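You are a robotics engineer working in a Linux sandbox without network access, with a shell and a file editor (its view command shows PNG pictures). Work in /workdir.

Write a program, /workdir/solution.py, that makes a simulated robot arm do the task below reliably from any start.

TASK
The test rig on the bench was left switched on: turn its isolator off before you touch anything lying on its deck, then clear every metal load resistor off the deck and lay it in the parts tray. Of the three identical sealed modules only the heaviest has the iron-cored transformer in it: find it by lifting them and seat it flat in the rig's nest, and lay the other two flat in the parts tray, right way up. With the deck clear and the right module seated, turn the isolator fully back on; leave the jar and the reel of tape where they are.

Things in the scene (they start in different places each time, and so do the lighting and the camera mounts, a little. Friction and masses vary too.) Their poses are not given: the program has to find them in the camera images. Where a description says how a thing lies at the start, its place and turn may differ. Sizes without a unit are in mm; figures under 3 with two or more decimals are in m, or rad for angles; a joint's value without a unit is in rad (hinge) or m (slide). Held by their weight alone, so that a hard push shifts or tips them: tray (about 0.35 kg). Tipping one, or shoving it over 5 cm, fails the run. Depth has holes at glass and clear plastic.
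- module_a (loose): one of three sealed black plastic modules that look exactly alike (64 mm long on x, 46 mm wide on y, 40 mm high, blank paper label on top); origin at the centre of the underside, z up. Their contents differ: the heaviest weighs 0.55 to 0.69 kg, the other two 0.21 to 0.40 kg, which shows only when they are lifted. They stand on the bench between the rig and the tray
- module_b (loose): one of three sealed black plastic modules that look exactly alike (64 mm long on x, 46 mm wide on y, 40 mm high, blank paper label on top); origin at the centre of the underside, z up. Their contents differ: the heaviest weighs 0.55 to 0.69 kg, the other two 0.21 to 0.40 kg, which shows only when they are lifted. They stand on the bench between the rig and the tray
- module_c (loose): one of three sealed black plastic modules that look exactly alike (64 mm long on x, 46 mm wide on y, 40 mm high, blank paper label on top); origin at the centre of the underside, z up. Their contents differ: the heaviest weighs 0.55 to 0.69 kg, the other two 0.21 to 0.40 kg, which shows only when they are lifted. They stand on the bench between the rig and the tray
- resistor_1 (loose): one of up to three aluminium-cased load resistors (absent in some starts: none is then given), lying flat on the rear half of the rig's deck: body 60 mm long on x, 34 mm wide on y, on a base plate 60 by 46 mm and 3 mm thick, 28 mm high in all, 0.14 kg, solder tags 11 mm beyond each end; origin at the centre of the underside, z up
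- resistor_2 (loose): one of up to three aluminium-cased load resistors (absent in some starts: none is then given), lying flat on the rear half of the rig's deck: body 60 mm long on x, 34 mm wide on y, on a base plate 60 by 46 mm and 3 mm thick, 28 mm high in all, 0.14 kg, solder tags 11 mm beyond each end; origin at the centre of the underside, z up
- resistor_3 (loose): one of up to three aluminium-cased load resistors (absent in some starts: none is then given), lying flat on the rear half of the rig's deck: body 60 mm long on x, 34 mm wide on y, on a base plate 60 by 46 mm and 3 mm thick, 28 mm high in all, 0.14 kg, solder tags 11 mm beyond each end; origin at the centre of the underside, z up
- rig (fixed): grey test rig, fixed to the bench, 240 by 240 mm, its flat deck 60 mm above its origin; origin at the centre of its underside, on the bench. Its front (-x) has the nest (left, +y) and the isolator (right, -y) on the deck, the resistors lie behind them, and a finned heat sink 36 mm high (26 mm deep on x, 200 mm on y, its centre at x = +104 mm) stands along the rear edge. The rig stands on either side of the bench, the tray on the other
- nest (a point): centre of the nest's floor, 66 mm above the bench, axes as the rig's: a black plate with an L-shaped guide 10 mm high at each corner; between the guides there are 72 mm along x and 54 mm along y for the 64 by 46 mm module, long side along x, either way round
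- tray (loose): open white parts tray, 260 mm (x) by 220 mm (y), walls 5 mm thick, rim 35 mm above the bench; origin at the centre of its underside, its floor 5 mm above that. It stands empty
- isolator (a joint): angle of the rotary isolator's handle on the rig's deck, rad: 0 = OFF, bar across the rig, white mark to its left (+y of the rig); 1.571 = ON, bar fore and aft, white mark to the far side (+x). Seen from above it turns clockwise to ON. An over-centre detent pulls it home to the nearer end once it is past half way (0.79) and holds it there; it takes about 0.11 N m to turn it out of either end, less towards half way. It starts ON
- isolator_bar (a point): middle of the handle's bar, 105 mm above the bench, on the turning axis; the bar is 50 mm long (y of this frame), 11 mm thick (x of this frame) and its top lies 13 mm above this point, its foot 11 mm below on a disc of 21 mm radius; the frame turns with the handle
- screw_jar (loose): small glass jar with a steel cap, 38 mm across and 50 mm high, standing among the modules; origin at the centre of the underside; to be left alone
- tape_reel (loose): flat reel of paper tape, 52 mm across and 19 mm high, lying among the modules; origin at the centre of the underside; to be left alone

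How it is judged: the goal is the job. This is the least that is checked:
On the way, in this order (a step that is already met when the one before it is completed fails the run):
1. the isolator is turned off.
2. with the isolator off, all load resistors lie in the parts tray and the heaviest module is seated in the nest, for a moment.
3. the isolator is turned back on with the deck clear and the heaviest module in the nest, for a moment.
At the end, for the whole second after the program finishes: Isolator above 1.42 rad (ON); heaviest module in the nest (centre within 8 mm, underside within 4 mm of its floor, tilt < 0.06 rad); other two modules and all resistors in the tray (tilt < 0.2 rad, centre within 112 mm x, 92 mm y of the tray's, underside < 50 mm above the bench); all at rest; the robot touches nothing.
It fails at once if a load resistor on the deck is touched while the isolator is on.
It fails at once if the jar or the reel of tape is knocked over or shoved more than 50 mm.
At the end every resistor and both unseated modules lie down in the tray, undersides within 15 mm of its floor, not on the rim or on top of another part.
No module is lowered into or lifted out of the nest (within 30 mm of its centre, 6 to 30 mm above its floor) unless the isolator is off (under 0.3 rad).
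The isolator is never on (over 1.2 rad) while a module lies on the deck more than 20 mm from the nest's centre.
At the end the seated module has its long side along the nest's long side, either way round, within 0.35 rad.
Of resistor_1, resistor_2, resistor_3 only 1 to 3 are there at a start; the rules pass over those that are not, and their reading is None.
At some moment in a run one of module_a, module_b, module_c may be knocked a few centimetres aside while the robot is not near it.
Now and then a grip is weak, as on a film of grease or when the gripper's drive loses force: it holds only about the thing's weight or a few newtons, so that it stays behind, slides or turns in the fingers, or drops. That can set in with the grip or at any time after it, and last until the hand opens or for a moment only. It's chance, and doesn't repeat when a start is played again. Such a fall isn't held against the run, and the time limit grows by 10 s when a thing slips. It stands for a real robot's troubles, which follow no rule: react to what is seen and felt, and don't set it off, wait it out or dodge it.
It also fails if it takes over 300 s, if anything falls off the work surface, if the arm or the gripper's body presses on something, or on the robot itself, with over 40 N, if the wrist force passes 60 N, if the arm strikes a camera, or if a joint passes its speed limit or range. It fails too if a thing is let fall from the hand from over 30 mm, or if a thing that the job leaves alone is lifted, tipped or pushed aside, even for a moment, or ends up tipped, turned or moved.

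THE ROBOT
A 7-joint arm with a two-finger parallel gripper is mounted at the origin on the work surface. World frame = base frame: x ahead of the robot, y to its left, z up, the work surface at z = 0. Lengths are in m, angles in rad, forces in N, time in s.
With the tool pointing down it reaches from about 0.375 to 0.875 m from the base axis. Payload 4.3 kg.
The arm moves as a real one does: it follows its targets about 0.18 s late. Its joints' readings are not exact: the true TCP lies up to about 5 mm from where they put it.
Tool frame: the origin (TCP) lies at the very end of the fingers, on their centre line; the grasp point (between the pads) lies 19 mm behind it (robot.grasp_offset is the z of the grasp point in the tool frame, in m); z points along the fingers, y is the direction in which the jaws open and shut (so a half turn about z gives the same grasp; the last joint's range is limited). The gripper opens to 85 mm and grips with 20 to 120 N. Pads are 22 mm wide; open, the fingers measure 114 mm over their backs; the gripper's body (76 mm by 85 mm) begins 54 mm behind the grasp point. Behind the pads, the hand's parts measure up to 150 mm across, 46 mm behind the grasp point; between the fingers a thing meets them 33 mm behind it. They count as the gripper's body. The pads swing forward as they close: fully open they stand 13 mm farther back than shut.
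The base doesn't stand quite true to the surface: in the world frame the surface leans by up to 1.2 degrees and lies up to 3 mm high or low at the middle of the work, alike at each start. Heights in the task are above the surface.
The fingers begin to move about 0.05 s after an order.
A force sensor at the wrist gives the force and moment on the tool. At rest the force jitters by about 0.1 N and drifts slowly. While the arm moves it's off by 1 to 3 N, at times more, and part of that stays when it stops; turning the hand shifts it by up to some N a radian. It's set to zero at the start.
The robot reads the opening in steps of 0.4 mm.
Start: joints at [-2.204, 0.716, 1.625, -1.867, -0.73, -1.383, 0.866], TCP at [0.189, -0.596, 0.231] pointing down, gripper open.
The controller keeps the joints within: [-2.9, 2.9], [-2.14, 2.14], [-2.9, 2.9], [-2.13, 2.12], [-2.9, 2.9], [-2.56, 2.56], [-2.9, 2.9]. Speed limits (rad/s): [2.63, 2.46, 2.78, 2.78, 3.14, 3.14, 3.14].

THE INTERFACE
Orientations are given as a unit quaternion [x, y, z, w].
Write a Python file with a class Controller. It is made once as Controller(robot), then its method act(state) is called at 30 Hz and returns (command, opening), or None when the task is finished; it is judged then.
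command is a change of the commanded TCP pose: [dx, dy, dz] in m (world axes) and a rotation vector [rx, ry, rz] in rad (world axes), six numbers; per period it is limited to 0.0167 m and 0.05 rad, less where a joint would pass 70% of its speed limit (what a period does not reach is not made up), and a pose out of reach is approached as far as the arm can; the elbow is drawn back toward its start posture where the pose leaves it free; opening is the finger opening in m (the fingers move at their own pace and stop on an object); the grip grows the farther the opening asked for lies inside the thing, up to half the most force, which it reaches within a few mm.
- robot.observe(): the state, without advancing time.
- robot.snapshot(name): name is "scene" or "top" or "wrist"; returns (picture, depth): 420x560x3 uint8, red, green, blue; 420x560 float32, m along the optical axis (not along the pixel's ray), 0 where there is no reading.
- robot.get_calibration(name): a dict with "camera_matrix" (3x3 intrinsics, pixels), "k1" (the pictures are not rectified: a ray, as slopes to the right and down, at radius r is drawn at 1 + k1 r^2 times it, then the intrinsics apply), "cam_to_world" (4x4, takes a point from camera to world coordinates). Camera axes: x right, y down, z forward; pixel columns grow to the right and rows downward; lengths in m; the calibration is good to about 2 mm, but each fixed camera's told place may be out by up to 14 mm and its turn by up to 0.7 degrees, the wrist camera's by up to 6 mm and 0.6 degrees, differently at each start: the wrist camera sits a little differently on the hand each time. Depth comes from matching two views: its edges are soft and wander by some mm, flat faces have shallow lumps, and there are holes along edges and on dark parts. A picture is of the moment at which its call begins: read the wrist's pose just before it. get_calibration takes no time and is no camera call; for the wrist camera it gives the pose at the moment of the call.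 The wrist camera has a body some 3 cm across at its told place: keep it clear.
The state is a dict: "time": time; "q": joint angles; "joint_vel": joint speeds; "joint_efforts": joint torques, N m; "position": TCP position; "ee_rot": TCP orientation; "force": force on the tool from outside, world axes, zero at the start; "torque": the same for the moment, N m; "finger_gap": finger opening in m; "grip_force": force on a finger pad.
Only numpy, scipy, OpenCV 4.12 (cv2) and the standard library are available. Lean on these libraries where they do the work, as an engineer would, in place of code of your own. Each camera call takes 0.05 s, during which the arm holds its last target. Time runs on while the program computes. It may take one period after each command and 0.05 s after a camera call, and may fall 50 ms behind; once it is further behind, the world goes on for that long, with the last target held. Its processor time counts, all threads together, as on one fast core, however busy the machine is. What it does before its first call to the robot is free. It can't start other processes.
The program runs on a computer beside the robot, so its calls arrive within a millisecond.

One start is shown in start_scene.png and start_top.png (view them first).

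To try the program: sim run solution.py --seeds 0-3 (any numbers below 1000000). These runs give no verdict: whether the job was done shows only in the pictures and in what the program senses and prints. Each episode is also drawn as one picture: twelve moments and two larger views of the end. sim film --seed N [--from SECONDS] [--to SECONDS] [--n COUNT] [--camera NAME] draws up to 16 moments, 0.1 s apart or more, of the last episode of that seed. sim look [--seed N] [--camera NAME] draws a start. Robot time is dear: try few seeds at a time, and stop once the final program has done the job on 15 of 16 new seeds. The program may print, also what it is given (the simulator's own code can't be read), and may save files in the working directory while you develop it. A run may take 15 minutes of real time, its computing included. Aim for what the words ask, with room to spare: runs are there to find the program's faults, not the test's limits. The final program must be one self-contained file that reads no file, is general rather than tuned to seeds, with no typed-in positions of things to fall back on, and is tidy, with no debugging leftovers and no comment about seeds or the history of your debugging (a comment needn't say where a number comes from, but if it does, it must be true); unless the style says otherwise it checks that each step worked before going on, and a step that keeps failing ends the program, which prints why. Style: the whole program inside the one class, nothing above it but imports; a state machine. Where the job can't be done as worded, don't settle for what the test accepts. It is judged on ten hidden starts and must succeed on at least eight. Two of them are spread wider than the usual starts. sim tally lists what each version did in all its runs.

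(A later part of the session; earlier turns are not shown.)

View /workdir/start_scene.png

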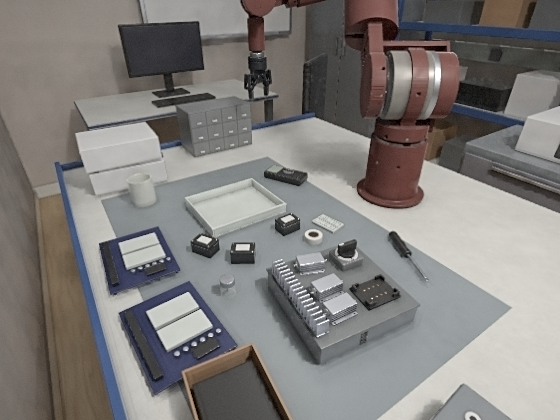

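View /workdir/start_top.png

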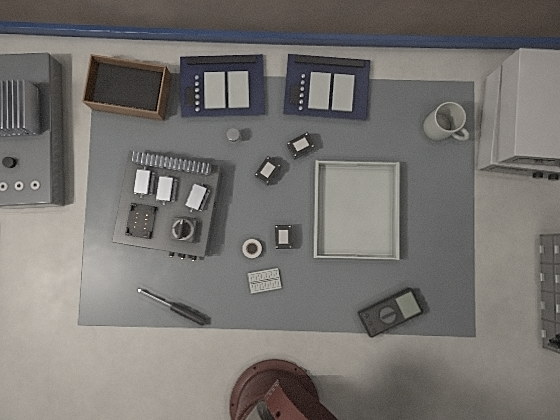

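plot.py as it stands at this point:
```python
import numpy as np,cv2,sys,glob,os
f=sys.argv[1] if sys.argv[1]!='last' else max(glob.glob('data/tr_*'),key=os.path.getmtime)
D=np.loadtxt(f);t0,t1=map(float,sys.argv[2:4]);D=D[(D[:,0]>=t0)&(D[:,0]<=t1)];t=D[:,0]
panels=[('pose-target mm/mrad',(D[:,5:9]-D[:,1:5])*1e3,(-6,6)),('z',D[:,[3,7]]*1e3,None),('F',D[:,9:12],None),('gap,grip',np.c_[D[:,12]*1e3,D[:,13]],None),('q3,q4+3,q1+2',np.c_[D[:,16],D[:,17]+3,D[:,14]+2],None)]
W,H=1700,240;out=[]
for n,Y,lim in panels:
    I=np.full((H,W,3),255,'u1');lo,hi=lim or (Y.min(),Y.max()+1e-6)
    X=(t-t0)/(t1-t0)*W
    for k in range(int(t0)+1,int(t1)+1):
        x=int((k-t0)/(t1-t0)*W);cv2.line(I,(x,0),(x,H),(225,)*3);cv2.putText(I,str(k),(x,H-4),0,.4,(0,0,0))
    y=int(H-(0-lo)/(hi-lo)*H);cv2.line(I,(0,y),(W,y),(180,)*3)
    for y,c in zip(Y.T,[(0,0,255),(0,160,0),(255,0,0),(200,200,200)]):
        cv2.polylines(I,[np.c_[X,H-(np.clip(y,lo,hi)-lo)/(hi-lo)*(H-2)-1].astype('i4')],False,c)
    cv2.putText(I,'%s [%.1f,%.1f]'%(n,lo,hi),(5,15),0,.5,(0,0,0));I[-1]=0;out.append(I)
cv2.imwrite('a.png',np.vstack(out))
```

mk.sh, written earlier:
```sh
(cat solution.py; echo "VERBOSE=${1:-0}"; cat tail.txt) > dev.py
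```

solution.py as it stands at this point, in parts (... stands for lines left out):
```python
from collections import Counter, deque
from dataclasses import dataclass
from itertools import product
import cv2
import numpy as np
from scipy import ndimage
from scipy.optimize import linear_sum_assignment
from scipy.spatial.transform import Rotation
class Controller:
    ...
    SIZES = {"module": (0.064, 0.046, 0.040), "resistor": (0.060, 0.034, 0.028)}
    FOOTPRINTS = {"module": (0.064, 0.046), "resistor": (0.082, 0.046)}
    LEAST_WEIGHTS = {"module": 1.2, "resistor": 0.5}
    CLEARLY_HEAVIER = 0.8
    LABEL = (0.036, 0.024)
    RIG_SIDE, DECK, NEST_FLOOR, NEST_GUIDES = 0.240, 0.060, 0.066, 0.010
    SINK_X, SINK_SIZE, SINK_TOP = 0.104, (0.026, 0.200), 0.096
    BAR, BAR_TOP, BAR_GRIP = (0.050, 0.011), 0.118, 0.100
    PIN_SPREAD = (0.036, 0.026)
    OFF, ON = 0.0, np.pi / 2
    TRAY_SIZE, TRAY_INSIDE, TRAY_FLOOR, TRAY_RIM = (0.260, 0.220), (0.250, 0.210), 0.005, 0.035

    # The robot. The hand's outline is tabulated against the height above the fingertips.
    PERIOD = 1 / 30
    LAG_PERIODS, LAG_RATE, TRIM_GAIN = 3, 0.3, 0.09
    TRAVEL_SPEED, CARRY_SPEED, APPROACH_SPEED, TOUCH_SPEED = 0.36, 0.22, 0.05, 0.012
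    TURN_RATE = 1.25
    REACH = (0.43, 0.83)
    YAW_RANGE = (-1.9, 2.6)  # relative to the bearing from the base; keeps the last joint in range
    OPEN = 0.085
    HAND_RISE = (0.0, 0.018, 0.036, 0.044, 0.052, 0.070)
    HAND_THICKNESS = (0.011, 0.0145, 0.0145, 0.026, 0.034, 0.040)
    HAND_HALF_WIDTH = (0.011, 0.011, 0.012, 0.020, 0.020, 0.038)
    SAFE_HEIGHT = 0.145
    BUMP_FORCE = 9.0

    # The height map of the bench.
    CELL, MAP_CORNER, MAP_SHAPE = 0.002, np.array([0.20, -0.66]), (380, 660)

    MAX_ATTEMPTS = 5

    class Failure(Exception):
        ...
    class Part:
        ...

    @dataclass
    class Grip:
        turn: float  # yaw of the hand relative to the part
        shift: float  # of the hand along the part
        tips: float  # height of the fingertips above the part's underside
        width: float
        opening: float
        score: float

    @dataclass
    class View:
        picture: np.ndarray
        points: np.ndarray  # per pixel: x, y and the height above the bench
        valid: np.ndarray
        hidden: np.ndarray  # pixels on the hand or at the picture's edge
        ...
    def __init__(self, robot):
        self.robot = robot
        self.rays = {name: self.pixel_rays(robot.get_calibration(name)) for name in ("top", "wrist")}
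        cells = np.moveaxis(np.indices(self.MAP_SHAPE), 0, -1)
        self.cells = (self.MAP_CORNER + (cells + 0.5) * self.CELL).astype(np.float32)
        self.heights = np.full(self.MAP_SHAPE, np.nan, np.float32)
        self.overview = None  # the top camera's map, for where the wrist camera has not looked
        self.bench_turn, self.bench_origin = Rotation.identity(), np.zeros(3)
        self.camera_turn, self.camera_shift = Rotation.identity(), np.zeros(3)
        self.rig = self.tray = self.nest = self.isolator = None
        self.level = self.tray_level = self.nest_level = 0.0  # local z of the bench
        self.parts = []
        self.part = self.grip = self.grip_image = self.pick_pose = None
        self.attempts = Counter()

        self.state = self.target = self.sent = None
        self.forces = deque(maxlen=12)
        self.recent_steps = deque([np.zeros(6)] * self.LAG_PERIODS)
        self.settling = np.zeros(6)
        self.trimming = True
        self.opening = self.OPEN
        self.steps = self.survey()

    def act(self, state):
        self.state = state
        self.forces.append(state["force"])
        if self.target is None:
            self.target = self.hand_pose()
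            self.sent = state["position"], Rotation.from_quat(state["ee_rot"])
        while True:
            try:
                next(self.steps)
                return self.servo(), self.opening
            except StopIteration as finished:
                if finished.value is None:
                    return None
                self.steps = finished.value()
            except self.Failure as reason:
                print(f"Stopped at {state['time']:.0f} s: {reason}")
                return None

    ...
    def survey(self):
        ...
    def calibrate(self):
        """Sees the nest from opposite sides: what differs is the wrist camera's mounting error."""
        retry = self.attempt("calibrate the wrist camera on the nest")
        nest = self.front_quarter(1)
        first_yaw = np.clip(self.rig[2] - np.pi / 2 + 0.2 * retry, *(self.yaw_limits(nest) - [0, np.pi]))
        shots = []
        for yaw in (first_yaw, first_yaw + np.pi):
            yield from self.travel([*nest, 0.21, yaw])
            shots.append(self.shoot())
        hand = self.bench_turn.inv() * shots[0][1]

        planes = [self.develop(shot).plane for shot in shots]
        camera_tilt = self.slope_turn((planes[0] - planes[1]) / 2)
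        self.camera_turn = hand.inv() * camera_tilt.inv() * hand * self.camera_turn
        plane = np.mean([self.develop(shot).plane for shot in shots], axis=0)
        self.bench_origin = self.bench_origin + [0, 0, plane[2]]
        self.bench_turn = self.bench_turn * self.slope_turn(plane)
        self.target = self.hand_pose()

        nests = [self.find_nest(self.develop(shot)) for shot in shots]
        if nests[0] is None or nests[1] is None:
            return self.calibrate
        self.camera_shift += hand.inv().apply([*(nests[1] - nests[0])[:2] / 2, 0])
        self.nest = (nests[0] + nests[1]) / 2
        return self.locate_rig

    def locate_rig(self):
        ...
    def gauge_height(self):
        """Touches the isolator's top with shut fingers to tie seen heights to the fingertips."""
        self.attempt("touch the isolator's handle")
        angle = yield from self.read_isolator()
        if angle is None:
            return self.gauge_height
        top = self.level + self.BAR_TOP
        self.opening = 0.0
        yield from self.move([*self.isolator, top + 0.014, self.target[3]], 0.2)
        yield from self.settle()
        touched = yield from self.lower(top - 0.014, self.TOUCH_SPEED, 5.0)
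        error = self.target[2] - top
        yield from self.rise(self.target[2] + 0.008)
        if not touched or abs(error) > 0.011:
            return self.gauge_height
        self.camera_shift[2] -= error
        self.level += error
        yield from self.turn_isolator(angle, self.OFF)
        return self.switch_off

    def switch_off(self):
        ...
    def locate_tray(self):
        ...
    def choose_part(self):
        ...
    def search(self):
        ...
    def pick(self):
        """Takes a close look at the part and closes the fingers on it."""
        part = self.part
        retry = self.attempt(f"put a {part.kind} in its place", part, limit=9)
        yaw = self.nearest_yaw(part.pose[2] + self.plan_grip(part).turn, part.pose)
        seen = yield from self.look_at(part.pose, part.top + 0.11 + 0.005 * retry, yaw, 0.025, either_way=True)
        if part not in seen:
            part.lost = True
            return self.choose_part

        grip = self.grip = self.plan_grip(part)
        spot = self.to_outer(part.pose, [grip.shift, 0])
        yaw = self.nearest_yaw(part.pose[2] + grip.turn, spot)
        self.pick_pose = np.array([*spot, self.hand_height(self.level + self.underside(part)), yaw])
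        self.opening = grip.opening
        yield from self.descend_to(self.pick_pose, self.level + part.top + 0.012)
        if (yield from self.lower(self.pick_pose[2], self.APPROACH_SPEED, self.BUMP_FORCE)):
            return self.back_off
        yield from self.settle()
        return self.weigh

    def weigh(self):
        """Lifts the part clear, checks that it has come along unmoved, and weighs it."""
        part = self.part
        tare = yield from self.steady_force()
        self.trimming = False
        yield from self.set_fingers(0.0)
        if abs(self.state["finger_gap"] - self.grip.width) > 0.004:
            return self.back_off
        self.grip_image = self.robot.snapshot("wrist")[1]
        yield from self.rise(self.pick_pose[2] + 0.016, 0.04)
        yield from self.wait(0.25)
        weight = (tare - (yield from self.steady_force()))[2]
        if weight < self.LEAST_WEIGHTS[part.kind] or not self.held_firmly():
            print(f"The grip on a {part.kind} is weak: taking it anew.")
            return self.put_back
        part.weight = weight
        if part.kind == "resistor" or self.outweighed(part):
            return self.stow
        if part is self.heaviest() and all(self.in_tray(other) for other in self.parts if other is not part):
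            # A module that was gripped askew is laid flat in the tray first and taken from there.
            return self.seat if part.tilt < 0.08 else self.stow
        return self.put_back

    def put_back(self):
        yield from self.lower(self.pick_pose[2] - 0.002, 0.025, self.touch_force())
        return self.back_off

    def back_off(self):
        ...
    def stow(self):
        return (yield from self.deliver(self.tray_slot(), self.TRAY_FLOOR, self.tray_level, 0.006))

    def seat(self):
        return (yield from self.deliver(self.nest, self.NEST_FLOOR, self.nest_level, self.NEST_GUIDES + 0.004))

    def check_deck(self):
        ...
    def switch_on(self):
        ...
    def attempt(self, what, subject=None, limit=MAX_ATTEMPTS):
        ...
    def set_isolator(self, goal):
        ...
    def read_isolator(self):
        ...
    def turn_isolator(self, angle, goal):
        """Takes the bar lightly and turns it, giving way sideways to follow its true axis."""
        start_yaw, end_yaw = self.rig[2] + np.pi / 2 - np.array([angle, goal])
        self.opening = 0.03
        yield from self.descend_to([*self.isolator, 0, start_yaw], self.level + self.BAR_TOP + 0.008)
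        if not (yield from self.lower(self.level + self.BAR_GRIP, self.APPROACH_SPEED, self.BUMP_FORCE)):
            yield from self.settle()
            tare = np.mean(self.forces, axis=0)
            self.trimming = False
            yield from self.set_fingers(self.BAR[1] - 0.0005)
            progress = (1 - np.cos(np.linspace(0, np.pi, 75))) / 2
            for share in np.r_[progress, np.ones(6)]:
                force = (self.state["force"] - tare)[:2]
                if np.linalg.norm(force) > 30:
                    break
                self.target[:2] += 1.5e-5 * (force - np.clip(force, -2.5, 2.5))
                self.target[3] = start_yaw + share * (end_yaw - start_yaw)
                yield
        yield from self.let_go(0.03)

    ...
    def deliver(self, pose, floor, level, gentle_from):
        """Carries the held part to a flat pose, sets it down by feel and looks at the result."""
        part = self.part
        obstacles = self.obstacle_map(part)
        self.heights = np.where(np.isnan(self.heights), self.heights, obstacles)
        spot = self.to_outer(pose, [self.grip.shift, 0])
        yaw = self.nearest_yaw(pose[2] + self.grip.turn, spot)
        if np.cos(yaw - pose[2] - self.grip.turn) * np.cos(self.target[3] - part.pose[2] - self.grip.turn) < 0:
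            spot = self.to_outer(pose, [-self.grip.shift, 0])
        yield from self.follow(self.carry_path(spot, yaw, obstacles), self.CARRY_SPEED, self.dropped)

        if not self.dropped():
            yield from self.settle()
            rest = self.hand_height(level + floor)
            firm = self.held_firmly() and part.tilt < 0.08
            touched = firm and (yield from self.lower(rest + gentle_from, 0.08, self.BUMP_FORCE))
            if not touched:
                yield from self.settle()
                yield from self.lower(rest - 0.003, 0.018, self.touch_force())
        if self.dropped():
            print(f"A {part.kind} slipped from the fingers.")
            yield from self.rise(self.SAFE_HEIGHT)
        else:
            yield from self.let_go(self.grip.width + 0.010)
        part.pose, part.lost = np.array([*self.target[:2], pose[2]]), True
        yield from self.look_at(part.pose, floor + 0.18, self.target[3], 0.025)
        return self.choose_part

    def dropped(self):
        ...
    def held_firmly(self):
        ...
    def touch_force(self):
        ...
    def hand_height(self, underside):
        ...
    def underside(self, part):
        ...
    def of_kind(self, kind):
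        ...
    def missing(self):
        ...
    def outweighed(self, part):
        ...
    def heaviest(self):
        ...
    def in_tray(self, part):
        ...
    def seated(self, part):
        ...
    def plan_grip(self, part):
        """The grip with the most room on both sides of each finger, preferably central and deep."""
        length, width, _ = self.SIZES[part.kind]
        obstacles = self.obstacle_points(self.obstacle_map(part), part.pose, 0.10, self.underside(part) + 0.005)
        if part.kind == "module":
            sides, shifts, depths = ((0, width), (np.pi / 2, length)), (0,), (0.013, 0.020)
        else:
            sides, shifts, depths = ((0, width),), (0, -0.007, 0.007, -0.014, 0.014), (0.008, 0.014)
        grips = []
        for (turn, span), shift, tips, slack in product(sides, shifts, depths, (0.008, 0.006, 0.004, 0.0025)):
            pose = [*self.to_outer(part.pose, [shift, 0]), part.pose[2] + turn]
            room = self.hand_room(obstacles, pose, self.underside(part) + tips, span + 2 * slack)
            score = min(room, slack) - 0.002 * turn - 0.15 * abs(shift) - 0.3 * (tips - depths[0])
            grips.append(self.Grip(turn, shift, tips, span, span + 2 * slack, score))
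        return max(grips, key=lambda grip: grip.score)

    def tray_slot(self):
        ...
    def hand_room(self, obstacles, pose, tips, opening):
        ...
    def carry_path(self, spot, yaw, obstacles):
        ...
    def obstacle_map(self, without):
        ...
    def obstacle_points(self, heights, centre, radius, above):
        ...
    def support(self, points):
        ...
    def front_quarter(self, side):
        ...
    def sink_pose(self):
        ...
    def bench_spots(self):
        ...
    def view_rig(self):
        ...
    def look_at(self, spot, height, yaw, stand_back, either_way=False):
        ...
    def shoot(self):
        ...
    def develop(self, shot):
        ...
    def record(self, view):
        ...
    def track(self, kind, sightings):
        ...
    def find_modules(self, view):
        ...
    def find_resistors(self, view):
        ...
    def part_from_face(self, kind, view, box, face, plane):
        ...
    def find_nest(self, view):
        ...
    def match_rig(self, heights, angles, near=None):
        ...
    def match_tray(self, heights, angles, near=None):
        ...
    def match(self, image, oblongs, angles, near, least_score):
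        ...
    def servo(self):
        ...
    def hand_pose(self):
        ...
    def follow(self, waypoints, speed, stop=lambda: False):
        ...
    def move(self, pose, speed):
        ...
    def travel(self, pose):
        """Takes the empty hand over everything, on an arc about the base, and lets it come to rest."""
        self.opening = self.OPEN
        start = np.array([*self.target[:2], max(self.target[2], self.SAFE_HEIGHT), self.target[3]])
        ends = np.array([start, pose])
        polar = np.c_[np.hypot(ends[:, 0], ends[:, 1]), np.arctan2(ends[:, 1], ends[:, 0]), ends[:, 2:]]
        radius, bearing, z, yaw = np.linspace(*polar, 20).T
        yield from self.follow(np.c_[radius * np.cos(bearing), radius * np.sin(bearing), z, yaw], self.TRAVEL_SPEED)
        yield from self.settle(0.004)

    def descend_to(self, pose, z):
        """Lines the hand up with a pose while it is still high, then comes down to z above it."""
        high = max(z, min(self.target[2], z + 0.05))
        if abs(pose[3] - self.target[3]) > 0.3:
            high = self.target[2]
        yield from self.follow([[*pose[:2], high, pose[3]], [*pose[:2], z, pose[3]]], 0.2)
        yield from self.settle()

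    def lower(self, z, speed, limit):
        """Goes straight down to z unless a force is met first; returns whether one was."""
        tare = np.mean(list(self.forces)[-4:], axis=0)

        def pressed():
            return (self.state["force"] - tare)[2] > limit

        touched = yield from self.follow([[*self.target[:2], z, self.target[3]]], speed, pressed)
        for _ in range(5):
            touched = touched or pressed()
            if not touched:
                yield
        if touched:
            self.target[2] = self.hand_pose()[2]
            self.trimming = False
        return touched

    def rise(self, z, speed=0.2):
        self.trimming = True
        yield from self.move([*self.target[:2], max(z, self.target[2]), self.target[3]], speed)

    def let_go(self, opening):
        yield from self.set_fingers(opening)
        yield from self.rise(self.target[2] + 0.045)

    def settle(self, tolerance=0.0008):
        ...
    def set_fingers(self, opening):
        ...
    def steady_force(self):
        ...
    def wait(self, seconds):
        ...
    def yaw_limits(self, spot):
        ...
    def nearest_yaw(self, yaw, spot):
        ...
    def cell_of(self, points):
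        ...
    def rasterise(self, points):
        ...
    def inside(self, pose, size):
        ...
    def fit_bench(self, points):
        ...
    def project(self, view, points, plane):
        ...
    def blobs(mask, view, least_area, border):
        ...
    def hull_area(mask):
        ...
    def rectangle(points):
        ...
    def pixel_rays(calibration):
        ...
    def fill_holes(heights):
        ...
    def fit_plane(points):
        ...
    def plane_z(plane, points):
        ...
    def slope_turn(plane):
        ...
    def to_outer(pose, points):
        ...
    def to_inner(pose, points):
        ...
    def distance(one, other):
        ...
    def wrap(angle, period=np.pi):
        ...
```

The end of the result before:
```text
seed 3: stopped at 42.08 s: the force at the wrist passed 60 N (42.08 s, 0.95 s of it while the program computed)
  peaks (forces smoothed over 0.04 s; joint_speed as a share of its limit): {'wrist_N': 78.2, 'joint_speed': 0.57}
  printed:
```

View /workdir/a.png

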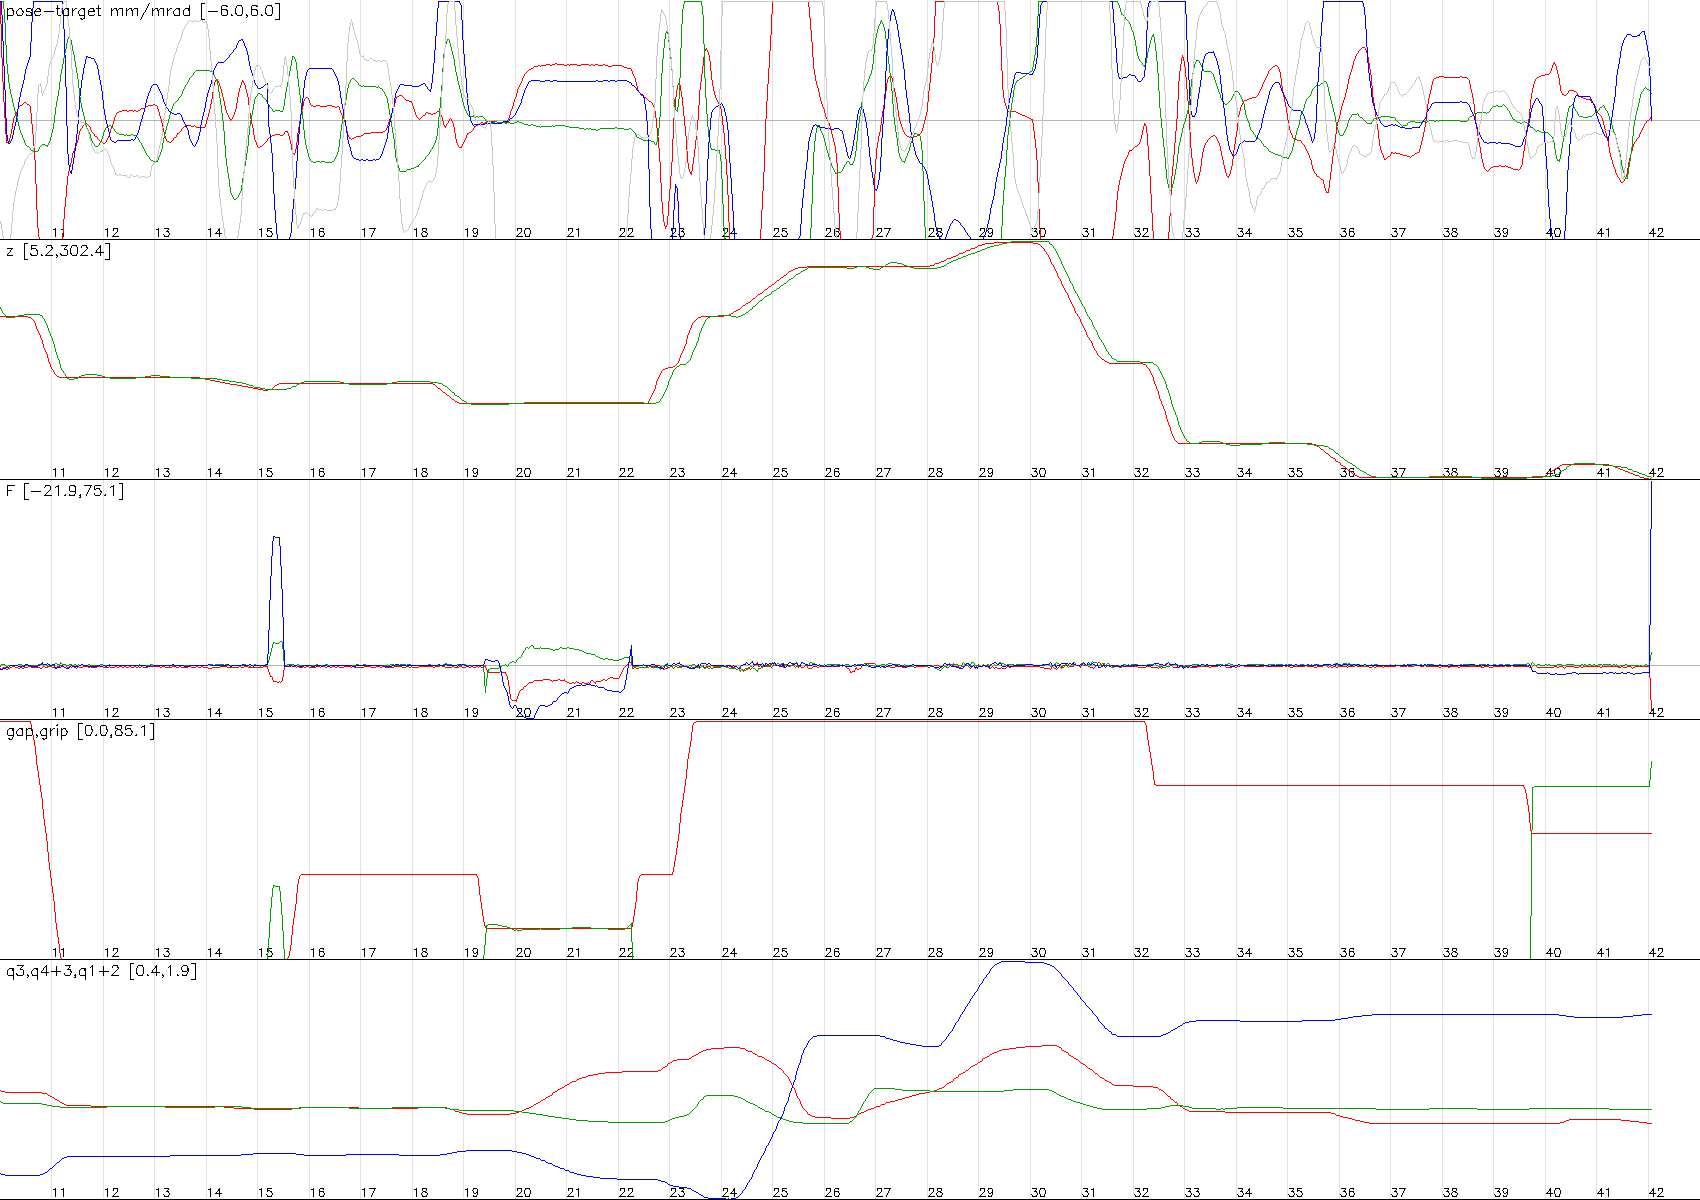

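```bash
cd /workdir; python3 - <<'E'
import numpy as np,glob,os
np.set_printoptions(suppress=True,precision=2,linewidth=170)
D=np.loadtxt(max(glob.glob('data/tr_*'),key=os.path.getmtime))
for a,b in ((14.7,15.7),(41.6,43)):
    for r in D[(D[:,0]>a)&(D[:,0]<b)]:print('%.2f'%r[0],r[[3,7]]*1e3,(r[5:7]-r[1:3])*1e3,r[9:12],r[13].round(1))
E
cat > exp.txt <<'E'


_D=Controller
class Controller(_D):
    def survey(s):
        s.rig=np.zeros(3)
        s.trimming=False
        def go(p,v): yield from s.move(p,v)
        yield from go([.55,-.1,.2,0],.33); yield from s.wait(1)
        s.trimming=False; s.target=s.target
        for d in ([0,0,-.06,0],[.03,0,0,0],[0,.03,0,0],[0,0,.04,0],[0,0,-.04,0]):
            yield from go(s.target+d,.1); yield from s.wait(.7)
        for d in ([0,0,-.001,0],[0,0,-.001,0],[0,0,.001,0],[0,0,.001,0],[0,0,.001,0],[.001,0,0,0],[.001,0,0,0],[0,-.001,0,0],[0,-.001,0,0],[0,-.001,0,0]):
            s.target=s.target+d; yield from s.wait(.5)
        yield from go(s.target+[0,0,.01,0],.1); yield from s.wait(.5)
        yield from go(s.target+[0,0,-.012,0],.004); yield from s.wait(.5)
        for amp in (.003,.002):
          yield from go(s.target+[0.02,-0.02,-.01,0],.1); yield from s.wait(.5)
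          b=s.target.copy()
          for k in range(24):
            a=amp*(1-k/24);w=k*2*np.pi/8
            s.target=b+[a*np.sin(w),a*np.cos(w),0,0];yield
          s.target=b;yield from s.wait(.6)
E
cat dev.py exp.txt > exp.py; sim run exp.py --seeds 3 | head -3; python3 plot.py last 2 26
```

View /workdir/a.png

```text
14.72 [120.99 125.03] [ 1.99 -3.06] [-0.9   0.09  0.26] 0.0
14.75 [120.59 124.41] [ 1.84 -2.5 ] [-0.63  0.45  0.03] 0.0
14.78 [120.19 123.74] [ 1.5  -1.82] [-0.62 -0.24 -0.09] 0.0
14.82 [119.79 122.98] [ 1.04 -1.14] [-0.85 -0.11  0.07] 0.0
14.85 [119.39 122.18] [ 0.48 -0.45] [-1.05 -0.4   0.15] 0.0
14.88 [118.99 121.42] [-0.08  0.14] [-1.06  0.03  0.11] 0.0
14.92 [118.59 120.72] [-0.55  0.63] [-0.96 -0.33 -0.45] 0.0
14.95 [118.19 120.07] [-0.94  0.99] [-0.75  0.21 -0.14] 0.0
14.98 [117.79 119.52] [-1.18  1.18] [-0.73  0.08 -0.09] 0.0
15.02 [117.39 118.99] [-1.37  1.32] [-0.97 -0.23 -0.2 ] 0.0
15.05 [116.99 118.6 ] [-1.34  1.3 ] [-0.97 -0.4  -0.19] 0.0
15.08 [116.59 118.23] [-1.32  1.27] [-0.94 -0.17  0.04] 0.0
15.12 [116.19 117.88] [-1.26  1.14] [-0.52 -0.07  0.02] 0.0
15.15 [115.79 117.57] [-1.13  1.02] [-0.49  0.1   0.27] 0.0
15.18 [115.39 117.24] [-1.03  0.89] [-0.58  0.14  0.24] 0.0
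15.22 [117.09 116.91] [-0.92  0.8 ] [-1.9   1.02  8.45] 4.3
15.25 [117.57 116.71] [-0.81  0.63] [-4.35  4.96 32.37] 16.2
15.28 [118.48 116.58] [-0.78  0.51] [-5.15  7.84 48.49] 24.3
15.32 [119.85 116.55] [-0.76  0.44] [-6.53  9.19 52.44] 26.2
15.35 [121.45 116.53] [-0.74  0.47] [-6.78  9.03 52.12] 26.0
15.38 [122.92 116.53] [-0.75  0.48] [-6.81  8.98 52.13] 25.9
15.42 [123.99 116.55] [-0.72  0.48] [-6.7   9.16 51.99] 25.9
15.45 [124.6 116.6] [-0.77  0.44] [-6.79  9.89 45.23] 22.5
15.48 [124.87 116.79] [-0.77  0.45] [-6.23  9.18 26.53] 13.2
15.52 [124.91 117.07] [-0.7   0.78] [-0.28 -0.36 -0.49] 0.0
15.55 [124.91 117.48] [-0.58  1.27] [ 0.02 -0.09 -0.4 ] 0.0
15.58 [124.91 118.02] [-0.59  1.79] [-0.56  0.29 -0.33] 0.0
15.62 [124.91 118.65] [-0.9   2.32] [-0.34  0.23 -0.09] 0.0
15.65 [124.91 119.35] [-1.33  2.85] [-0.2   0.43  0.01] 0.0
15.68 [124.91 120.18] [-1.65  3.19] [-0.57  0.29 -0.32] 0.0
41.62 [13.17 17.46] [-2.26 -2.54] [-0.35 -0.03 -2.91] 61.5
41.65 [12.33 16.63] [-1.81 -1.88] [-0.53  0.1  -3.49] 61.5
41.68 [11.5  15.72] [-1.5  -1.16] [-1.11 -0.06 -3.39] 61.5
41.72 [10.67 14.87] [-1.25 -0.47] [-0.8  -0.12 -3.63] 61.5
41.75 [ 9.83 14.03] [-1.06  0.11] [-0.52 -0.25 -3.33] 61.5
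41.78 [ 9.   13.24] [-0.93  0.56] [-0.35  0.06 -3.38] 61.5
41.82 [ 8.17 12.42] [-0.81  0.94] [-0.57 -0.45 -3.26] 61.5
41.85 [ 7.33 11.69] [-0.61  1.25] [-0.61 -0.2  -3.23] 61.5
41.88 [ 6.52 10.97] [-0.46  1.44] [-0.67 -0.28 -3.02] 61.5
41.92 [ 5.81 10.26] [-0.28  1.59] [-0.45  0.09 -2.99] 61.5
41.95 [5.36 9.54] [-0.16  1.64] [-0.45  0.4  -3.03] 61.5
41.98 [5.19 8.84] [-0.03  1.56] [-0.46  0.08 -3.12] 61.5
42.02 [5.17 8.15] [0.05 1.48] [-0.59  0.34 -3.2 ] 61.5
42.05 [7.6 7.6] [0.16 1.35] [-18.87   5.23  75.07] 70.7
seed 3: ran (25.07 s)
  peaks (forces smoothed over 0.04 s; joint_speed as a share of its limit): {'wrist_N': 3.81, 'joint_speed': 0.6}
  printed:
```

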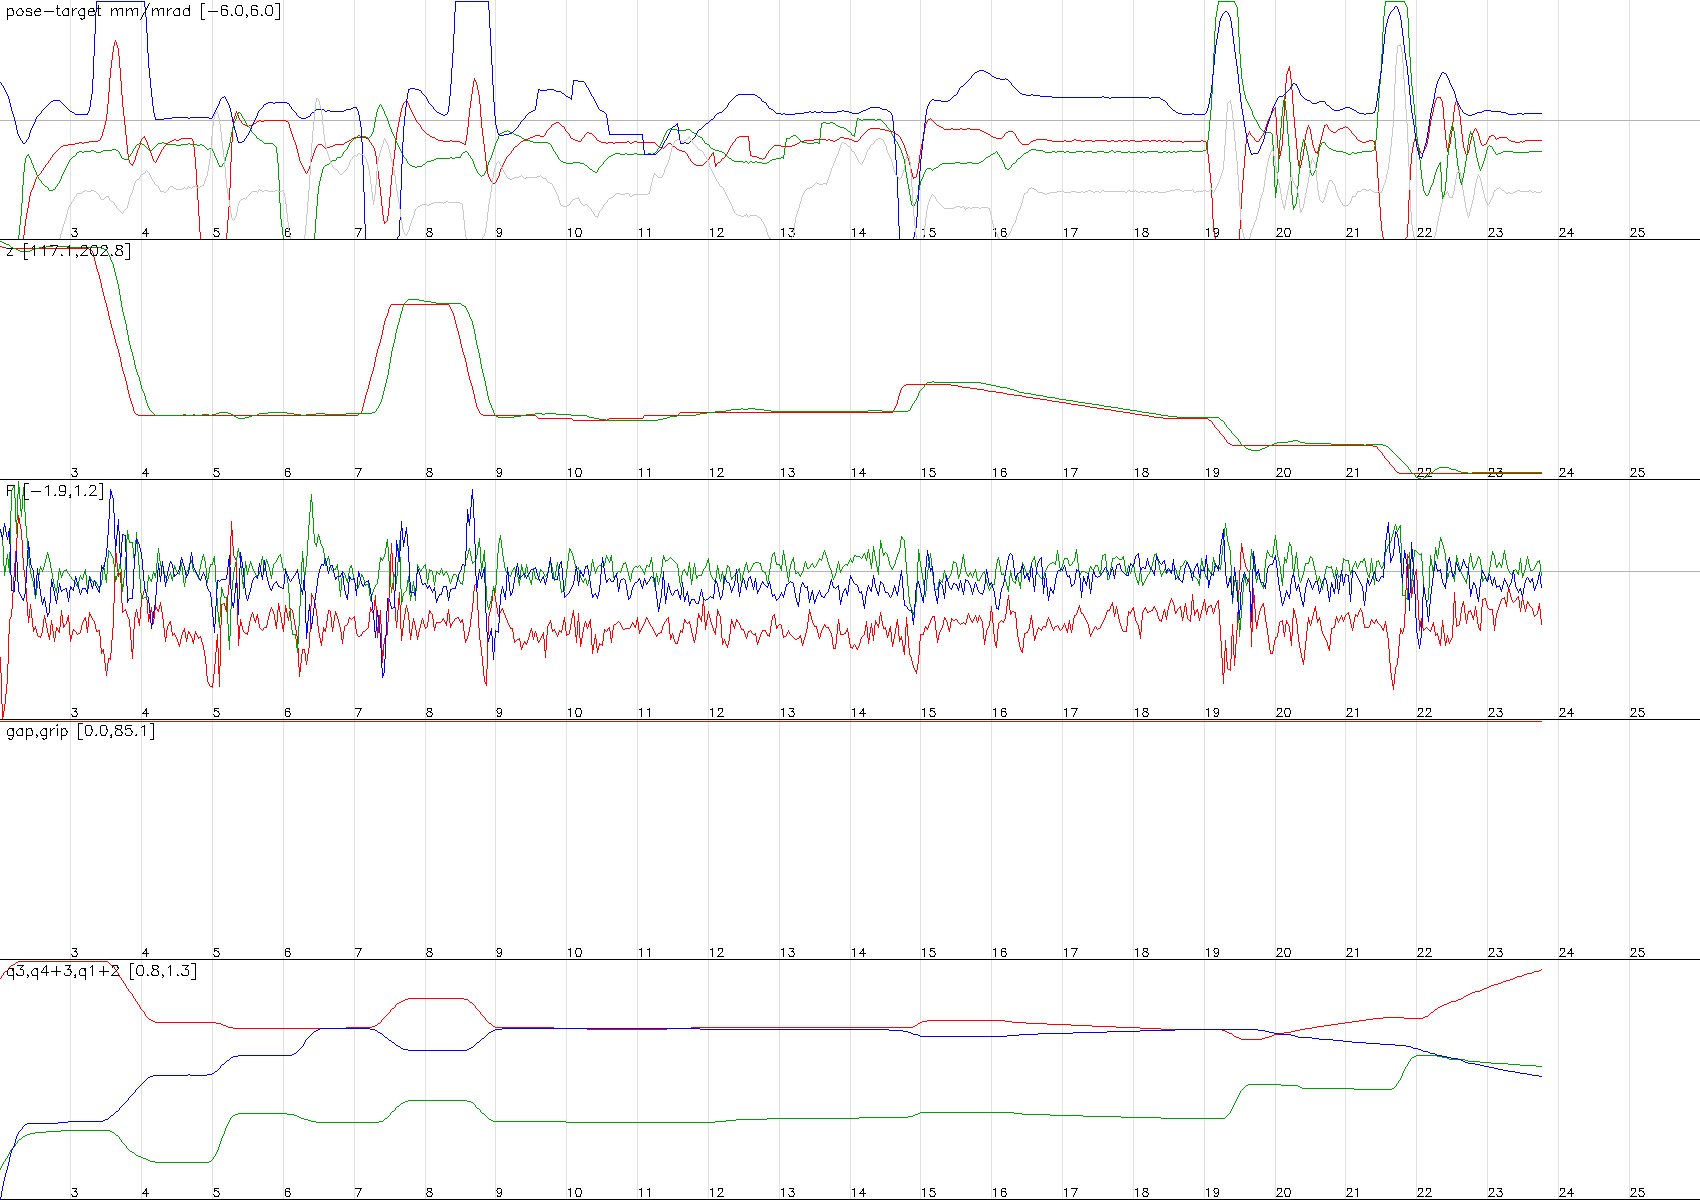

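```bash
cd /workdir; python3 - <<'E'
import re
s=open('solution.py').read()
def rep(a,b,n=1):
    global s
    assert s.count(a)>=1,a
    s=s.replace(a,b)
def fn(name,new):
    global s
    m=re.search(r'    def %s\(.*?(?=\n    (def |# ---|@))'%name,s,re.S);assert m,name
    s=s[:m.start()]+new.strip('\n')+'\n'+s[m.end():]
rep("""    LAG_PERIODS, LAG_RATE, TRIM_GAIN = 3, 0.3, 0.09
    TRAVEL_SPEED, CARRY_SPEED, APPROACH_SPEED, TOUCH_SPEED = 0.36, 0.22, 0.05, 0.012
""","""    TRAVEL_SPEED, CARRY_SPEED, VERTICAL_SPEED = 0.36, 0.22, 0.15
    APPROACH_SPEED, SET_DOWN_SPEED, TOUCH_SPEED = 0.04, 0.016, 0.004
""")
rep("    BUMP_FORCE = 9.0\n","    BUMP_FORCE = 7.0\n    LIGHT_GRIP = 12.0  # holds any part, yet lets it slide before the stiff arm can press hard\n")
rep("0.118, 0.100","0.118, 0.103")
rep("""        self.recent_steps = deque([np.zeros(6)] * self.LAG_PERIODS)
        self.settling = np.zeros(6)
        self.trimming = True
""","")
rep("""            self.target = self.hand_pose()
            self.sent = state["position"], Rotation.from_quat(state["ee_rot"])
""","            self.rebase()\n")
rep("self.servo()","self.command()")
rep("""        yield from self.move([*self.isolator, top + 0.014, self.target[3]], 0.2)
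        yield from self.settle()
        touched = yield from self.lower(top - 0.014, self.TOUCH_SPEED, 5.0)
        error = self.target[2] - top
        yield from self.rise(self.target[2] + 0.008)
        if not touched or abs(error) > 0.011:
            return self.gauge_height
""","""        yield from self.descend_to([*self.isolator, 0, self.target[3]], top + 0.011)
        touched = yield from self.lower(top - 0.011, self.TOUCH_SPEED, 4.0)
        error = self.target[2] - top
        yield from self.rise(self.target[2] + 0.008)
        if not touched or abs(error) > 0.009:
            return self.gauge_height
""")
rep("""        self.bench_turn = self.bench_turn * self.slope_turn(plane)
        self.target = self.hand_pose()""","""        self.bench_turn = self.bench_turn * self.slope_turn(plane)
        self.rebase()""")
rep("""        if (yield from self.lower(self.pick_pose[2], self.APPROACH_SPEED, self.BUMP_FORCE)):
            return self.back_off
""","""        speed = self.APPROACH_SPEED if grip.room > 0.0035 else 1.5 * self.TOUCH_SPEED
        if (yield from self.lower(self.pick_pose[2], speed, self.BUMP_FORCE)):
            return self.back_off
""")
rep("        opening: float\n","        opening: float\n        room: float  # least gap beside a finger on the way down\n")
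rep("""            room = self.hand_room(obstacles, pose, self.underside(part) + tips, span + 2 * slack)
            score = min(room, slack) -""","""            room = min(slack, self.hand_room(obstacles, pose, self.underside(part) + tips, span + 2 * slack))
            score = room -""")
rep("span + 2 * slack, score)","span + 2 * slack, room, score)")
rep("""        self.trimming = False
        yield from self.set_fingers(0.0)
""","""        yield from self.set_fingers(0.0)
        self.grip.tips += self.hand_pose()[2] - self.pick_pose[2]
""")
rep("        yield from self.lower(self.pick_pose[2] - 0.002, 0.025, self.touch_force())\n","        yield from self.set_down(self.hand_height(self.level + self.underside(self.part)))\n")
rep("self.TRAY_FLOOR, self.tray_level, 0.006","self.TRAY_FLOOR, self.tray_level, 0.010")
rep("self.NEST_GUIDES + 0.004","self.NEST_GUIDES + 0.007")
rep('"""Takes the bar lightly and turns it, giving way sideways to follow its true axis."""','"""Turns the bar with the fingers as a loose fork, giving way sideways to follow its true axis."""')
rep("""            self.trimming = False
            yield from self.set_fingers(self.BAR[1] - 0.0005)""","""            yield from self.set_fingers(self.BAR[1] + 0.0025)""")
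rep("""            yield from self.settle()
            rest = self.hand_height(level + floor)
            firm = self.held_firmly() and part.tilt < 0.08
            touched = firm and (yield from self.lower(rest + gentle_from, 0.08, self.BUMP_FORCE))
            if not touched:
                yield from self.settle()
                yield from self.lower(rest - 0.003, 0.018, self.touch_force())
""","""            yield from self.settle(0.003)
            rest = self.hand_height(level + floor)
            firm = self.held_firmly() and part.tilt < 0.08
            height = rest + gentle_from + (0 if firm else 0.025)
            yield from self.descend_to(self.target, min(height, self.target[2]))
            yield from self.set_down(rest)
""")
fn('touch_force','''
    def set_down(self, rest):
        """Eases the grip, and lowers the hand until the part is felt to stand, about at z = rest."""
        if self.state["grip_force"] > self.LIGHT_GRIP:
            self.opening = self.state["finger_gap"] - 0.002
            for _ in range(12):
                yield
                self.opening += 8e-6 * np.clip(self.state["grip_force"] - self.LIGHT_GRIP, -15, 15)
        yield from self.lower(rest - 0.003, self.SET_DOWN_SPEED, self.BUMP_FORCE)
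''')
fn('servo','''
    def command(self):
        """The step, in the world frame, from the target last sent to the present one."""
        position, turn = self.sent
        self.sent = (self.bench_turn.apply(self.target[:3]) + self.bench_origin,
                     self.bench_turn * Rotation.from_euler("xz", [np.pi, self.target[3]]))
        return np.r_[self.sent[0] - position, (self.sent[1] * turn.inv()).as_rotvec()]

    def rebase(self):
        """Counts further steps from where the resting hand really is."""
        self.target = self.hand_pose()
        self.sent = self.state["position"], Rotation.from_quat(self.state["ee_rot"])
''')
rep("            self.trimming = False\n        return touched","        return touched")
rep("""    def rise(self, z, speed=0.2):
        self.trimming = True
""","""    def rise(self, z, speed=VERTICAL_SPEED):
""")
rep("z, pose[3]]], 0.2)","z, pose[3]]], self.VERTICAL_SPEED)")
rep("self.settle(0.004)","self.settle(0.008)")
fn('settle','''
    def settle(self, tolerance=0.0015):
        """Lets the hand come to rest, and makes up for what it is then short of its target."""
        goal, scale = self.target.copy(), [1, 1, 1, 0.08]
        for corrections_left in (3, 2, 1, 0):
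            poses = deque(maxlen=5)
            for _ in range(45):
                yield
                poses.append(self.hand_pose() * scale)
                if len(poses) == poses.maxlen and np.ptp(poses, axis=0).max() < 0.0005:
                    break
            error = np.linalg.norm((self.hand_pose() - goal) * scale)
            if error < tolerance or not corrections_left:
                break
            self.rebase()
            yield from self.move(goal, 0.06)
            yield from self.wait(0.15)
        if error > tolerance + 0.004:
            raise self.Failure(f"the arm stays {error * 1000:.0f} mm short of where it is sent")
''')
open('solution.py','w').write(s)
t=open('tail.txt').read().replace(",s.trimming",",s.opening");open('tail.txt','w').write(t)
E
sh mk.sh 1; time sim run dev.py --seeds 3;  python3 plot.py last 10 50
```

View /workdir/a.png

```text
seed 3: stopped at 38.16 s: the force at the wrist passed 60 N (38.16 s, 1.0 s of it while the program computed)
  peaks (forces smoothed over 0.04 s; joint_speed as a share of its limit): {'wrist_N': 66.0, 'joint_speed': 0.56}
  printed:
    uid 17241171
    0.0 survey (pk 0)
    0.0 calibrate (pk 0)
    6.5 locate_rig (pk 3)
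    9.4 gauge_height (pk 2)
    10.5    iso 1.5770181036020805 [ 0.433  -0.3633]
    15.8    touch 9.8 mm above goal
    21.6 switch_off (pk 19)
    22.7    iso 0.008639554650542225 [ 0.432  -0.3625]
    22.7 locate_tray (pk 2)
    29.4 pick (pk 3)
    34.4 weigh (pk 2) 4 module [ 0.5821  0.0555 -0.2401] 0.0396 0.01 None [0.0 0.000 0.013 0.062 sc 0.0080]
    36.4 put_back (pk 53) 4 module [ 0.5821  0.0555 -0.2401] 0.0396 0.01 3.5 
    38.1    touch 3.0 mm above goal
    38.1 back_off (pk 65)
seed 3 drawn, picture: /workdir/pics/film_13_3.png
1 run

real	0m46.405s
user	0m0.038s
sys	0m0.003s
```

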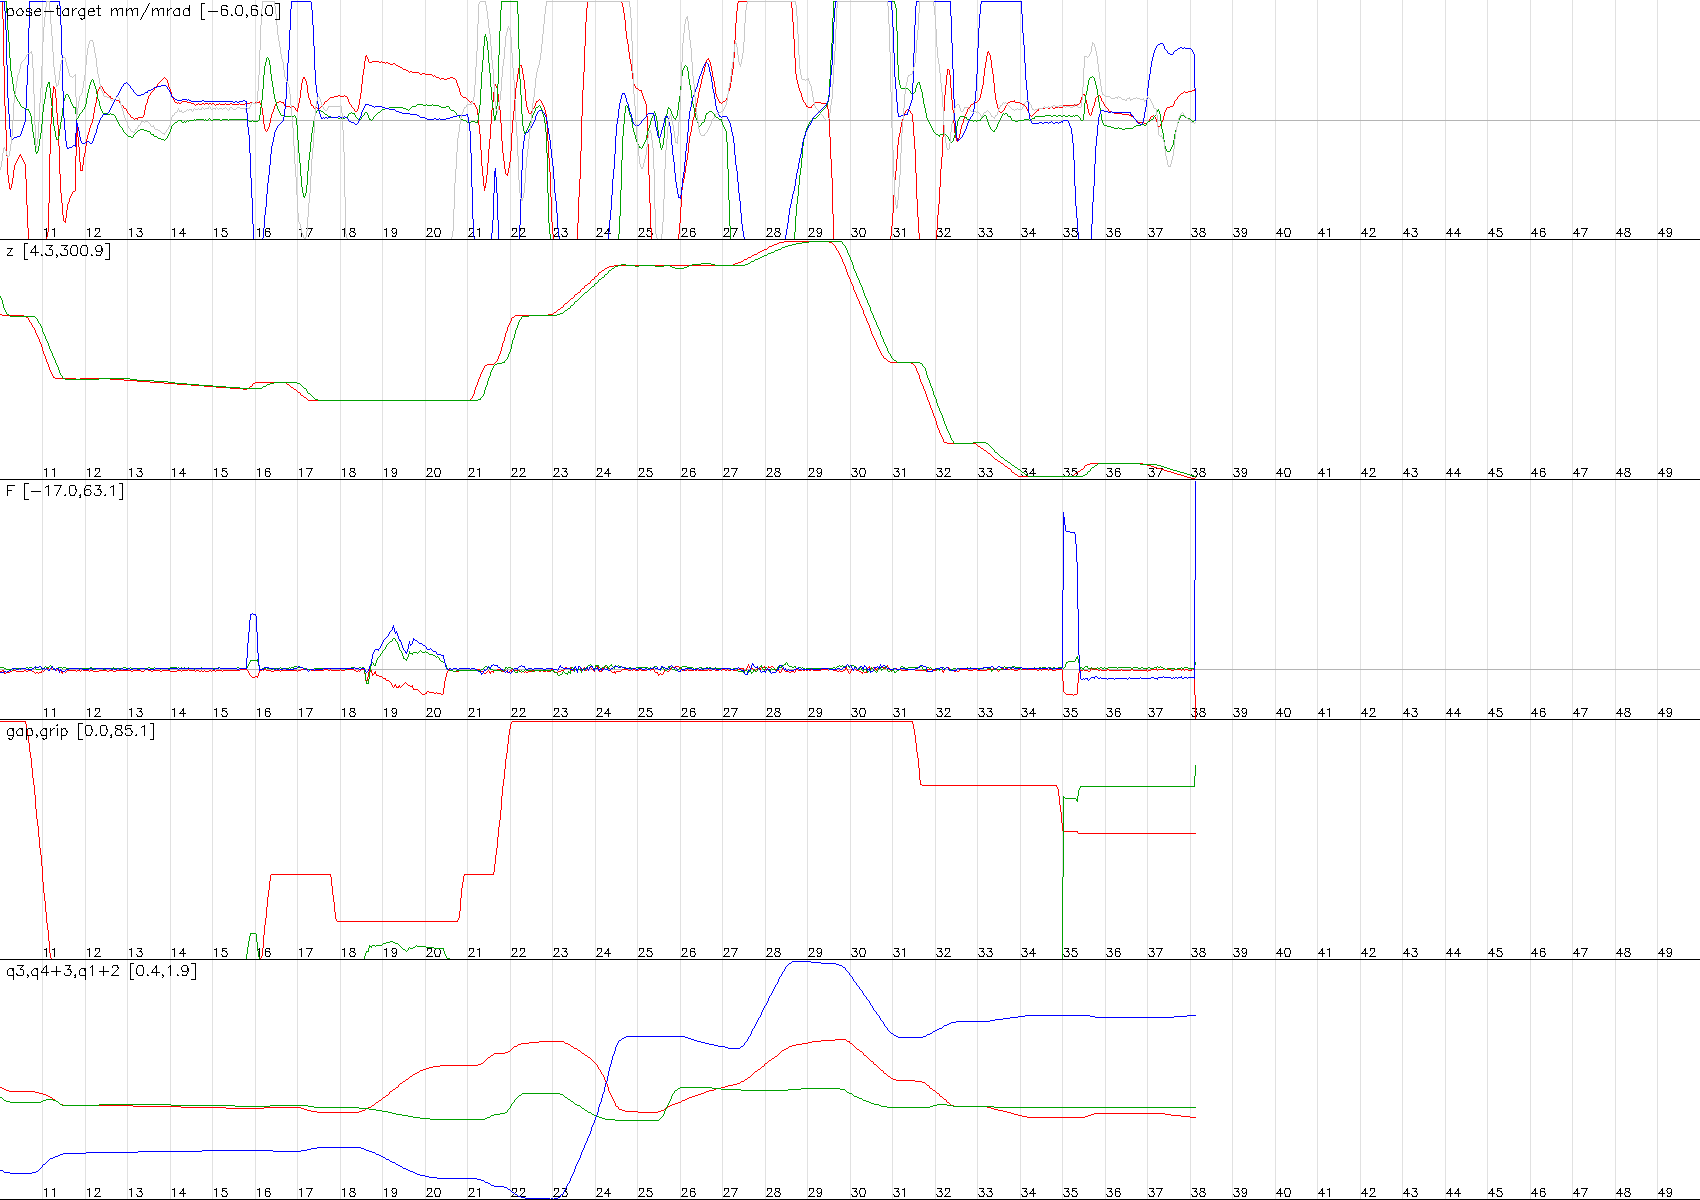

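```bash
cd /workdir; cat > exp.txt <<'E'


_D=Controller
class Controller(_D):
    def gauge_height(s):
        yield from s.look_at(s.bench_spots()[0],.27,0,.05)
        s.part=s.of_kind('module')[0]
        return s.pick
    def weigh(s):
        def show(tag): print(tag,'op %.2f gap %.2f grip %.1f'%(s.opening*1e3,s.state['finger_gap']*1e3,s.state['grip_force']),s.state['force'].round(1))
        w=s.grip.width
        yield from s.set_fingers(w+.002)
        for o in (1,.5,0,-.5,-1,-1.5,-2):
            s.opening=w+o/1e3; yield from s.wait(.2); show('close')
        yield from s.rise(s.target[2]+.004,.02);yield from s.wait(.4);show('lifted')
        for o in (-3,-4,-46,-3,-2,-1.5,-1,-.75,-.5,-.25,0,.25,.5,.75,1,-1):
            s.opening=w+o/1e3; yield from s.wait(.15); show('a');yield from s.wait(.2); show('   b')
E
cat dev.py exp.txt > exp.py; sim run exp.py --seeds 3
```

```text
seed 3: ran (25.88 s, 0.88 s of it while the program computed)
  peaks (forces smoothed over 0.04 s; joint_speed as a share of its limit): {'wrist_N': 28.84, 'joint_speed': 0.56}
  printed:
    uid 17300424
    0.0 survey (pk 0)
    0.0 calibrate (pk 0)
    6.5 locate_rig (pk 5)
    9.4 gauge_height (pk 2)
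    11.3 pick (pk 4)
    15.3    slow settle 1.6 [ 0.5096 -0.0564  0.0508 -0.5609] [-0.2169  0.2343 -0.3643 -0.8446] [-0.37  0.58  0.46 -2.09 -0.46 -0.58  0.98]
    16.8 weigh (pk 2) 0 module [ 0.5096 -0.0564 -0.5609] 0.0397 0.01 None [0.0 0.000 0.013 0.062 sc 0.0080]
    close op 47.00 gap 46.97 grip 0.4 [-0.9 -0.7  0.5]
    close op 46.50 gap 46.58 grip 0.5 [-1.  -0.8  1.1]
    close op 46.00 gap 46.20 grip 0.7 [-1.  -0.7  1.4]
    close op 45.50 gap 45.81 grip 14.4 [-3.7  0.8 16.5]
    close op 45.00 gap 45.43 grip 29.0 [-4.1  1.2 13.1]
    close op 44.50 gap 45.43 grip 43.4 [-5.   1.7 18.4]
    close op 44.00 gap 45.04 grip 57.9 [-5.3  2.  20.3]
    lifted op 44.00 gap 45.04 grip 58.3 [-0.3 -0.1 -2.5]
    a op 43.00 gap 45.04 grip 62.3 [-0.4 -0.  -2.6]
       b op 43.00 gap 45.04 grip 62.3 [-0.4  0.1 -2.7]
    a op 42.00 gap 45.04 grip 62.3 [-0.2  0.2 -2.6]
       b op 42.00 gap 45.04 grip 62.3 [-0.4  0.1 -2.6]
    a op 0.00 gap 45.04 grip 62.3 [-0.3  0.  -2.5]
       b op 0.00 gap 45.04 grip 62.3 [-0.3  0.1 -2.7]
    a op 43.00 gap 45.04 grip 62.3 [-0.4  0.2 -2.7]
       b op 43.00 gap 45.04 grip 62.3 [-0.3  0.1 -2.5]
    a op 44.00 gap 45.04 grip 62.3 [-0.5  0.1 -2.5]
       b op 44.00 gap 45.04 grip 62.3 [-0.4  0.2 -2.5]
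    a op 44.50 gap 45.04 grip 62.3 [-0.3 -0.  -2.6]
       b op 44.50 gap 45.04 grip 62.3 [-0.3 -0.1 -2.6]
    a op 45.00 gap 45.04 grip 53.4 [-0.3  0.1 -2.6]
       b op 45.00 gap 45.04 grip 53.4 [-0.2  0.2 -2.4]
    a op 45.25 gap 45.43 grip 40.1 [-0.3  0.1 -2.4]
       b op 45.25 gap 45.43 grip 40.0 [-0.3 -0.1 -2.6]
    a op 45.50 gap 45.43 grip 26.7 [-0.4  0.1 -2.6]
       b op 45.50 gap 45.43 grip 26.7 [-0.3  0.3 -2.7]
    a op 45.75 gap 45.81 grip 13.3 [-0.5  0.2 -2.5]
       b op 45.75 gap 45.81 grip 13.3 [-0.2  0.1 -2.6]
    a op 46.00 gap 45.81 grip 0.8 [-0.1  0.2  0.3]
       b op 46.00 gap 45.81 grip 0.7 [-0.1  0.1  0.3]
    a op 46.25 gap 46.20 grip 0.0 [-0.3  0.  -0.2]
       b op 46.25 gap 46.20 grip 0.0 [-0.4  0.1 -0.1]
    a op 46.50 gap 46.58 grip 0.0 [-0.2  0.1 -0.1]
       b op 46.50 gap 46.58 grip 0.0 [-0.2  0.  -0.1]
    a op 46.75 gap 46.58 grip 0.0 [-0.3  0.2 -0.1]
       b op 46.75 gap 46.58 grip 0.0 [-0.2  0.2 -0. ]
    a op 47.00 gap 46.97 grip 0.0 [-0.2  0.2  0. ]
       b op 47.00 gap 46.97 grip 0.0 [-0.3  0.1 -0. ]
    a op 45.00 gap 45.43 grip 26.8 [-1.1  4.6 28.8]
       b op 45.00 gap 45.43 grip 26.8 [-1.2  4.8 28.3]
    key 488_-300 cam [-1.1031 -1.3818  0.0016] [-0.0053  0.0024 -0.    ] bench [0.0015 0.011  0.    ] rig [ 0.489  -0.301   0.0273] tray [ 0.433   0.381  -0.1047]
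       module tray [ 121.9 -427. ] yaw -0.46 under -0.3 tilt 0.007 None 
       resistor tray [ 158.6 -602.6] yaw 0.16 under 59.8 tilt 0.016 None 
       resistor tray [ 151.6 -676. ] yaw 1.12 under 59.7 tilt 0.009 None 
       module tray [ 183.5 -308.6] yaw -0.13 under -0.5 tilt 0.004 None 
seed 3 drawn, picture: /workdir/pics/film_14_3.png
1 run
```

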